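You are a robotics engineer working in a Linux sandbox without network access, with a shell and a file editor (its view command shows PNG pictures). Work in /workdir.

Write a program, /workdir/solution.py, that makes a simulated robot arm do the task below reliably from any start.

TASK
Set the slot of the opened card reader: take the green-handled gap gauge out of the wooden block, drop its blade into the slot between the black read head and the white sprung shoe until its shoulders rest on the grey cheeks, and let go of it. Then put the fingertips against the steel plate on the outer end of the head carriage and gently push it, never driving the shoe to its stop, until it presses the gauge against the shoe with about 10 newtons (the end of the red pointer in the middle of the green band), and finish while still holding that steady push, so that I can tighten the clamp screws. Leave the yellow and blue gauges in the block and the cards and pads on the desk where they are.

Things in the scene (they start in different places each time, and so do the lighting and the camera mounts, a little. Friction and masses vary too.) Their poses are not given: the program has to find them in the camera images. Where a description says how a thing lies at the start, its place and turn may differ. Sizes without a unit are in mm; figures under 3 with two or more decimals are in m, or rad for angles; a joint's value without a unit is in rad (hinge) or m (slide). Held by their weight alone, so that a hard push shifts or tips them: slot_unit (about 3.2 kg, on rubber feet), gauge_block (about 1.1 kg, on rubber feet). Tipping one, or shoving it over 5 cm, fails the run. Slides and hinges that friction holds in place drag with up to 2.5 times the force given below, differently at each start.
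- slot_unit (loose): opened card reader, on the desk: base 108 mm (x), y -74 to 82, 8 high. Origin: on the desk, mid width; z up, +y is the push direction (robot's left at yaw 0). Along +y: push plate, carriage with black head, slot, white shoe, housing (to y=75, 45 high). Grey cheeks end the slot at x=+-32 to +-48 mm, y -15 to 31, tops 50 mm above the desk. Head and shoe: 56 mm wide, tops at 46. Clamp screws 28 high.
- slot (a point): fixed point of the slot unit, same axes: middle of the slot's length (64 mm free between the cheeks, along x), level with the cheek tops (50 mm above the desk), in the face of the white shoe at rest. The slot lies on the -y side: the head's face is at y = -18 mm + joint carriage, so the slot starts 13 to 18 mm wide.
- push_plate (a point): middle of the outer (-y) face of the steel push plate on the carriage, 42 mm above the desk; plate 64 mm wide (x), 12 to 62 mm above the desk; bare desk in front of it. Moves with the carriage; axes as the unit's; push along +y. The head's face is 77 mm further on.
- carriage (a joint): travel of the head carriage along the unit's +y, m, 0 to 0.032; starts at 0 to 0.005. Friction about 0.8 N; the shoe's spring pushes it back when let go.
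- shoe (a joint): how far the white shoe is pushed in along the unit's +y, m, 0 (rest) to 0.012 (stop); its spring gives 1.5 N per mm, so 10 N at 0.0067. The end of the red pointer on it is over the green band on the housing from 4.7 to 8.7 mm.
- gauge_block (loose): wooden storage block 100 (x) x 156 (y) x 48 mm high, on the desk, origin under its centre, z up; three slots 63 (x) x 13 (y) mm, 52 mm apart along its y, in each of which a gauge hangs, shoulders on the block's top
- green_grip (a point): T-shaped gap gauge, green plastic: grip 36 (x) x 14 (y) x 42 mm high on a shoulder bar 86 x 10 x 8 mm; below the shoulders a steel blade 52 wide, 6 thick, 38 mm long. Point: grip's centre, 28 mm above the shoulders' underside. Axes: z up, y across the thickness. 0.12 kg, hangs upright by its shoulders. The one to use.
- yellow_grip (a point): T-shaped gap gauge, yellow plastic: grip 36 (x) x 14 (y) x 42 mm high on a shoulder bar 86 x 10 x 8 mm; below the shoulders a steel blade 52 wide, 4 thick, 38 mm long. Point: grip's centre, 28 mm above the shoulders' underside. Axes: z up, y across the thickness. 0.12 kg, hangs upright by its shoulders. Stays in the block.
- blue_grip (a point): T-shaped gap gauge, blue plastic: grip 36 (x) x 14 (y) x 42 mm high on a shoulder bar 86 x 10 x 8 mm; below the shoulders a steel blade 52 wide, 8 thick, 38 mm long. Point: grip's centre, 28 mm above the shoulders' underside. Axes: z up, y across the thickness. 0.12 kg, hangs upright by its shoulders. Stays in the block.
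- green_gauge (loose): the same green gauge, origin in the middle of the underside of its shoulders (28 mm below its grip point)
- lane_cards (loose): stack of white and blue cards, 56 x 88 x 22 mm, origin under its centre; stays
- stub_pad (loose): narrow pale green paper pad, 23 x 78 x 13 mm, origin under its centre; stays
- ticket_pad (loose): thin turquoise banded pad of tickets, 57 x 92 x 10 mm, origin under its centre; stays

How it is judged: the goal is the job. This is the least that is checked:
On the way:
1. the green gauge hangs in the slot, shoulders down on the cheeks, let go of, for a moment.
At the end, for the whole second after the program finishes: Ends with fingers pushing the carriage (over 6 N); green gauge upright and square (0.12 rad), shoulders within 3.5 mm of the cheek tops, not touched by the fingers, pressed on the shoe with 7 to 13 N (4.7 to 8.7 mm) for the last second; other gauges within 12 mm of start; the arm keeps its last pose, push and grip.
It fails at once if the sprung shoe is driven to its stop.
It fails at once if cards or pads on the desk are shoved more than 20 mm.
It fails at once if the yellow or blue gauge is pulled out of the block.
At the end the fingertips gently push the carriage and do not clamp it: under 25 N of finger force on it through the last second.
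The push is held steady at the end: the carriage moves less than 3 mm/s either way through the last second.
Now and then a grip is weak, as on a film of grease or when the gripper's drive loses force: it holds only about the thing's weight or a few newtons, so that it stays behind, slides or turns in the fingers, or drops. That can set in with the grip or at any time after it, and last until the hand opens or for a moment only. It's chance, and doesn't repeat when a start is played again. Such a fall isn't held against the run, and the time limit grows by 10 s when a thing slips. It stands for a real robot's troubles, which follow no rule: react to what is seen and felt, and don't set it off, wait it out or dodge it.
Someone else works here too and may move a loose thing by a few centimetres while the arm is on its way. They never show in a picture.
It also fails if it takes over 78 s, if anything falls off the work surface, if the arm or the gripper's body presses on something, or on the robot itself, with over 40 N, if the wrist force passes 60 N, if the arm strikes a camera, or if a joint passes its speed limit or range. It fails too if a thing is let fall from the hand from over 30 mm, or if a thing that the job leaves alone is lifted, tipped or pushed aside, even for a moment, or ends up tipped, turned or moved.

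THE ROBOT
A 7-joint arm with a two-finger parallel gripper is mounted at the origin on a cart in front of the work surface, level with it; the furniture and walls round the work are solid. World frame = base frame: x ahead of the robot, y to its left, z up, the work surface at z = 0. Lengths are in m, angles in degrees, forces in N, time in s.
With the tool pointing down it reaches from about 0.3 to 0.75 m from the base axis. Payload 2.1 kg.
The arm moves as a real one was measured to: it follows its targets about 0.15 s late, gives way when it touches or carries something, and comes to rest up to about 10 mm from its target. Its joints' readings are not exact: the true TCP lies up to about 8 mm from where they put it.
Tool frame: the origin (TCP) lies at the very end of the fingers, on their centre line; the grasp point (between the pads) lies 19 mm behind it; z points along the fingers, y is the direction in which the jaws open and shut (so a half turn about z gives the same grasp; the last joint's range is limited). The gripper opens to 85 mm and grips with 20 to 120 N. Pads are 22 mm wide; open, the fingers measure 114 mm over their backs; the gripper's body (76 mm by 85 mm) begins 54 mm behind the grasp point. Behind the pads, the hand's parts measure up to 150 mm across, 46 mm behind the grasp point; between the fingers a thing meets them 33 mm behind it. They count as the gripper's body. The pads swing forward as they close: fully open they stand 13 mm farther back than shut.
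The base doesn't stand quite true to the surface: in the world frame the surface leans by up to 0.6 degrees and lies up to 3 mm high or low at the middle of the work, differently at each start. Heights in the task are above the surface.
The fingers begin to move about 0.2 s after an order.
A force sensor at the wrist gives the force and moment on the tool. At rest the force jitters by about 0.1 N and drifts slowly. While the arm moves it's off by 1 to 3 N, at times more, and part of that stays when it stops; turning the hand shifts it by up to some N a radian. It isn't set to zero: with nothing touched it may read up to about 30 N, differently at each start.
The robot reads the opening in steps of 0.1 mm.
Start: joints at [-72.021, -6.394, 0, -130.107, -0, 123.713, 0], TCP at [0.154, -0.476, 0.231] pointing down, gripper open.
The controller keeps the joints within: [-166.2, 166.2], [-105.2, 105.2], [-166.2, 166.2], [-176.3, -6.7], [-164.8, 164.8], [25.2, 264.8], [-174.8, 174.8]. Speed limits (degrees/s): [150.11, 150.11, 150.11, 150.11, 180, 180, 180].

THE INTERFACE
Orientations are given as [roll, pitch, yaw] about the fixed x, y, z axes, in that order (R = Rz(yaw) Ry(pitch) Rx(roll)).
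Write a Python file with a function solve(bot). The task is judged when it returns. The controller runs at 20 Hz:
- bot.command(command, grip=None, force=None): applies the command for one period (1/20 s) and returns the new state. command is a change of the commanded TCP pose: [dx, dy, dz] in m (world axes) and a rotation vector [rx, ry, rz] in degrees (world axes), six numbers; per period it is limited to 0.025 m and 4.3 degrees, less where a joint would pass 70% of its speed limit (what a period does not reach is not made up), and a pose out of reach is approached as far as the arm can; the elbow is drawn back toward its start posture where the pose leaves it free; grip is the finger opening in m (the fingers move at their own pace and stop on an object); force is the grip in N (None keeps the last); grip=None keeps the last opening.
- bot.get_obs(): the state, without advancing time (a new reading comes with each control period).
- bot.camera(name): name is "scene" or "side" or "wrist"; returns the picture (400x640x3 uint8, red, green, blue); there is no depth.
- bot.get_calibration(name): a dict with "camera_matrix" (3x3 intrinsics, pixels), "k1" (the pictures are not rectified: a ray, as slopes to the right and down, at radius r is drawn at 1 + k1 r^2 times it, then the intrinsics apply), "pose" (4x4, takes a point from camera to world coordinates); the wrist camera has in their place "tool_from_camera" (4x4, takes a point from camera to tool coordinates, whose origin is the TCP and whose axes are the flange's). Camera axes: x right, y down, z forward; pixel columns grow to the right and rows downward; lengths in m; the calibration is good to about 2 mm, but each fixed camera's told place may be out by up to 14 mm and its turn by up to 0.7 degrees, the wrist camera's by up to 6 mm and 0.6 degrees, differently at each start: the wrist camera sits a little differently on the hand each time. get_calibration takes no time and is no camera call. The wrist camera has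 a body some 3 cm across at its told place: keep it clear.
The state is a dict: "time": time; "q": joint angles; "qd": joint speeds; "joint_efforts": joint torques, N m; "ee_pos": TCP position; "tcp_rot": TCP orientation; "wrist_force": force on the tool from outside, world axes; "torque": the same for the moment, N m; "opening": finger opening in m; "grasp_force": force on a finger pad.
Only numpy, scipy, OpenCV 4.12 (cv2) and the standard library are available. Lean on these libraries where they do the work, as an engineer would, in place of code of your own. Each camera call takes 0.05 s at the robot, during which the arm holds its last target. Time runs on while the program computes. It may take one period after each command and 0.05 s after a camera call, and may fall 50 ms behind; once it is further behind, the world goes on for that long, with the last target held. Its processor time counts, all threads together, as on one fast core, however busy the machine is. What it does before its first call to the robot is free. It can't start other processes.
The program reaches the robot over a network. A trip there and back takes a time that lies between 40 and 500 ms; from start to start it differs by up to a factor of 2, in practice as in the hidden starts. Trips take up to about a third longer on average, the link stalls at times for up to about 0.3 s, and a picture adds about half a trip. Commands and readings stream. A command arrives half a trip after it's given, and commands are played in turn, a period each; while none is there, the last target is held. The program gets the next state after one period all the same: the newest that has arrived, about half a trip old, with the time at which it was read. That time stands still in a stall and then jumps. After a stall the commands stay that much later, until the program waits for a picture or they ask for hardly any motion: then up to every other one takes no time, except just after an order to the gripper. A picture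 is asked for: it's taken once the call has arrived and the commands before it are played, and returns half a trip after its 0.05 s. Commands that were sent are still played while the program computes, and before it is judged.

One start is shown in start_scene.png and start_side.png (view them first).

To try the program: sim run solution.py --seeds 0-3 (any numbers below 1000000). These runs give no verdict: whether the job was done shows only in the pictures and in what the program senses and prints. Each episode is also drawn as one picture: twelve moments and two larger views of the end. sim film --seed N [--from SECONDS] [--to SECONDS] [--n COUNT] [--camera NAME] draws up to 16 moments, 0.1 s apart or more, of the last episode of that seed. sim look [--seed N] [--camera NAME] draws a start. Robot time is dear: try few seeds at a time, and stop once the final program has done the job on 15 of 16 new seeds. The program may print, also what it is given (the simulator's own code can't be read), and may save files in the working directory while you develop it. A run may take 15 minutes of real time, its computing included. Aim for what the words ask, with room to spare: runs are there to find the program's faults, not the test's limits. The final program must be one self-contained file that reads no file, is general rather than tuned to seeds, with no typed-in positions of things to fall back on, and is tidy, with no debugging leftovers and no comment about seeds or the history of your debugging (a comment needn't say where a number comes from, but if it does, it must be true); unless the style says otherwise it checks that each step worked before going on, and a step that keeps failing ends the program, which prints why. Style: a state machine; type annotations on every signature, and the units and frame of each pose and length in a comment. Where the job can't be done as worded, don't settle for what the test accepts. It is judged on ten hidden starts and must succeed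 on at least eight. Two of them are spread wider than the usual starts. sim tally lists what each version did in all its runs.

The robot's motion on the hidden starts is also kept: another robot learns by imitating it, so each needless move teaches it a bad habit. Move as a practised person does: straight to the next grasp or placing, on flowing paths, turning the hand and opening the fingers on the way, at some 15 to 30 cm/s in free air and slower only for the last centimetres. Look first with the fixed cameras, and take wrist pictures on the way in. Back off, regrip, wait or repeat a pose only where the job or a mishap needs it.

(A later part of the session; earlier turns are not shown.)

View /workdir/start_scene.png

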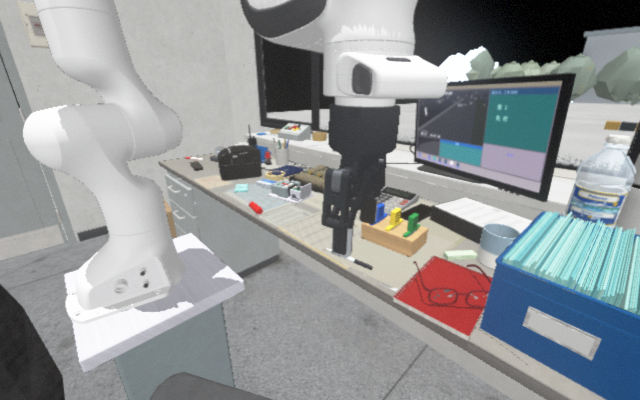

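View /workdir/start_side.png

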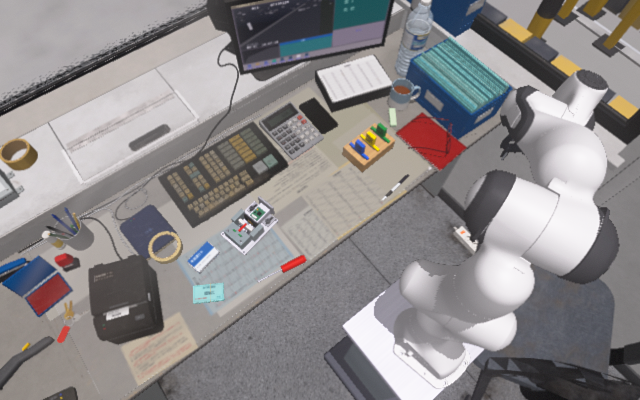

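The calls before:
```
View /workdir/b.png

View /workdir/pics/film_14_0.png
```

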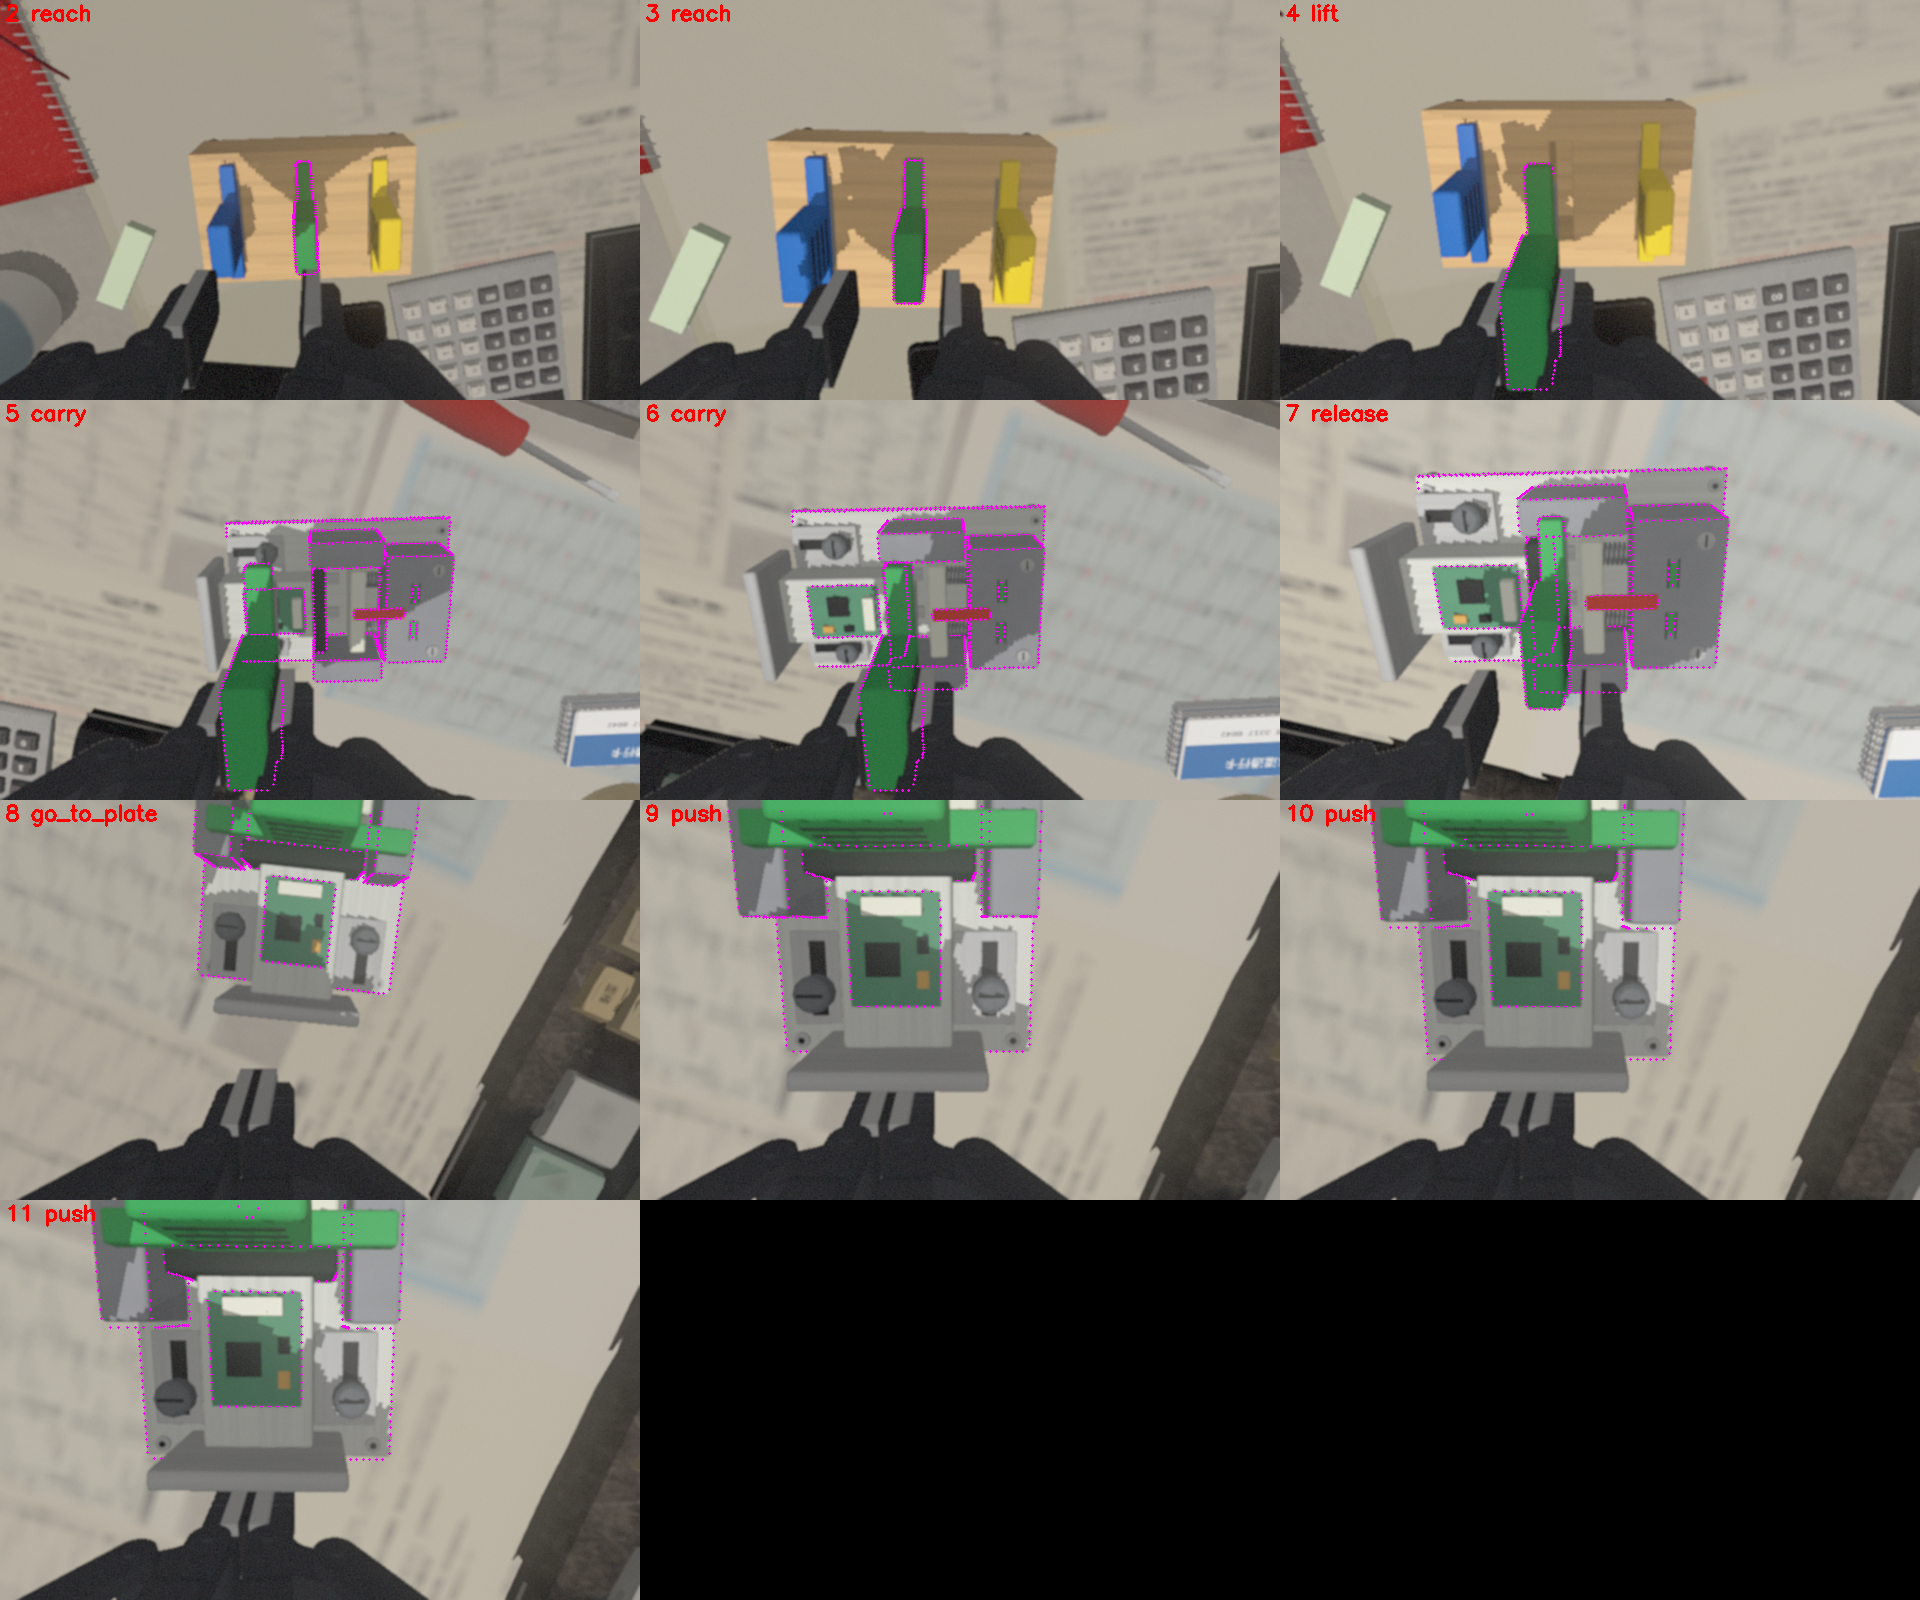

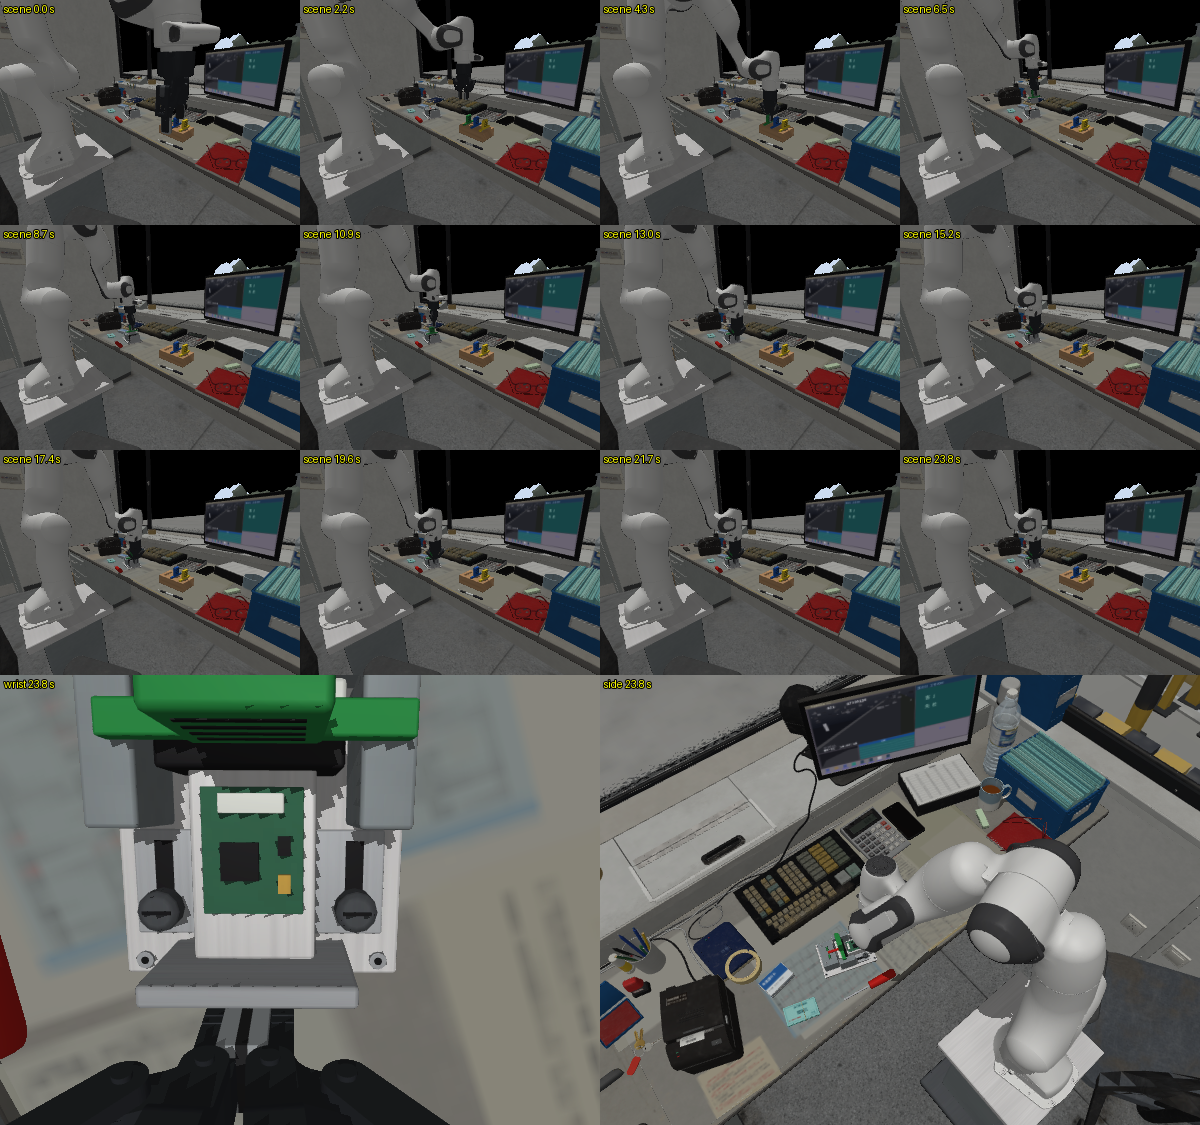

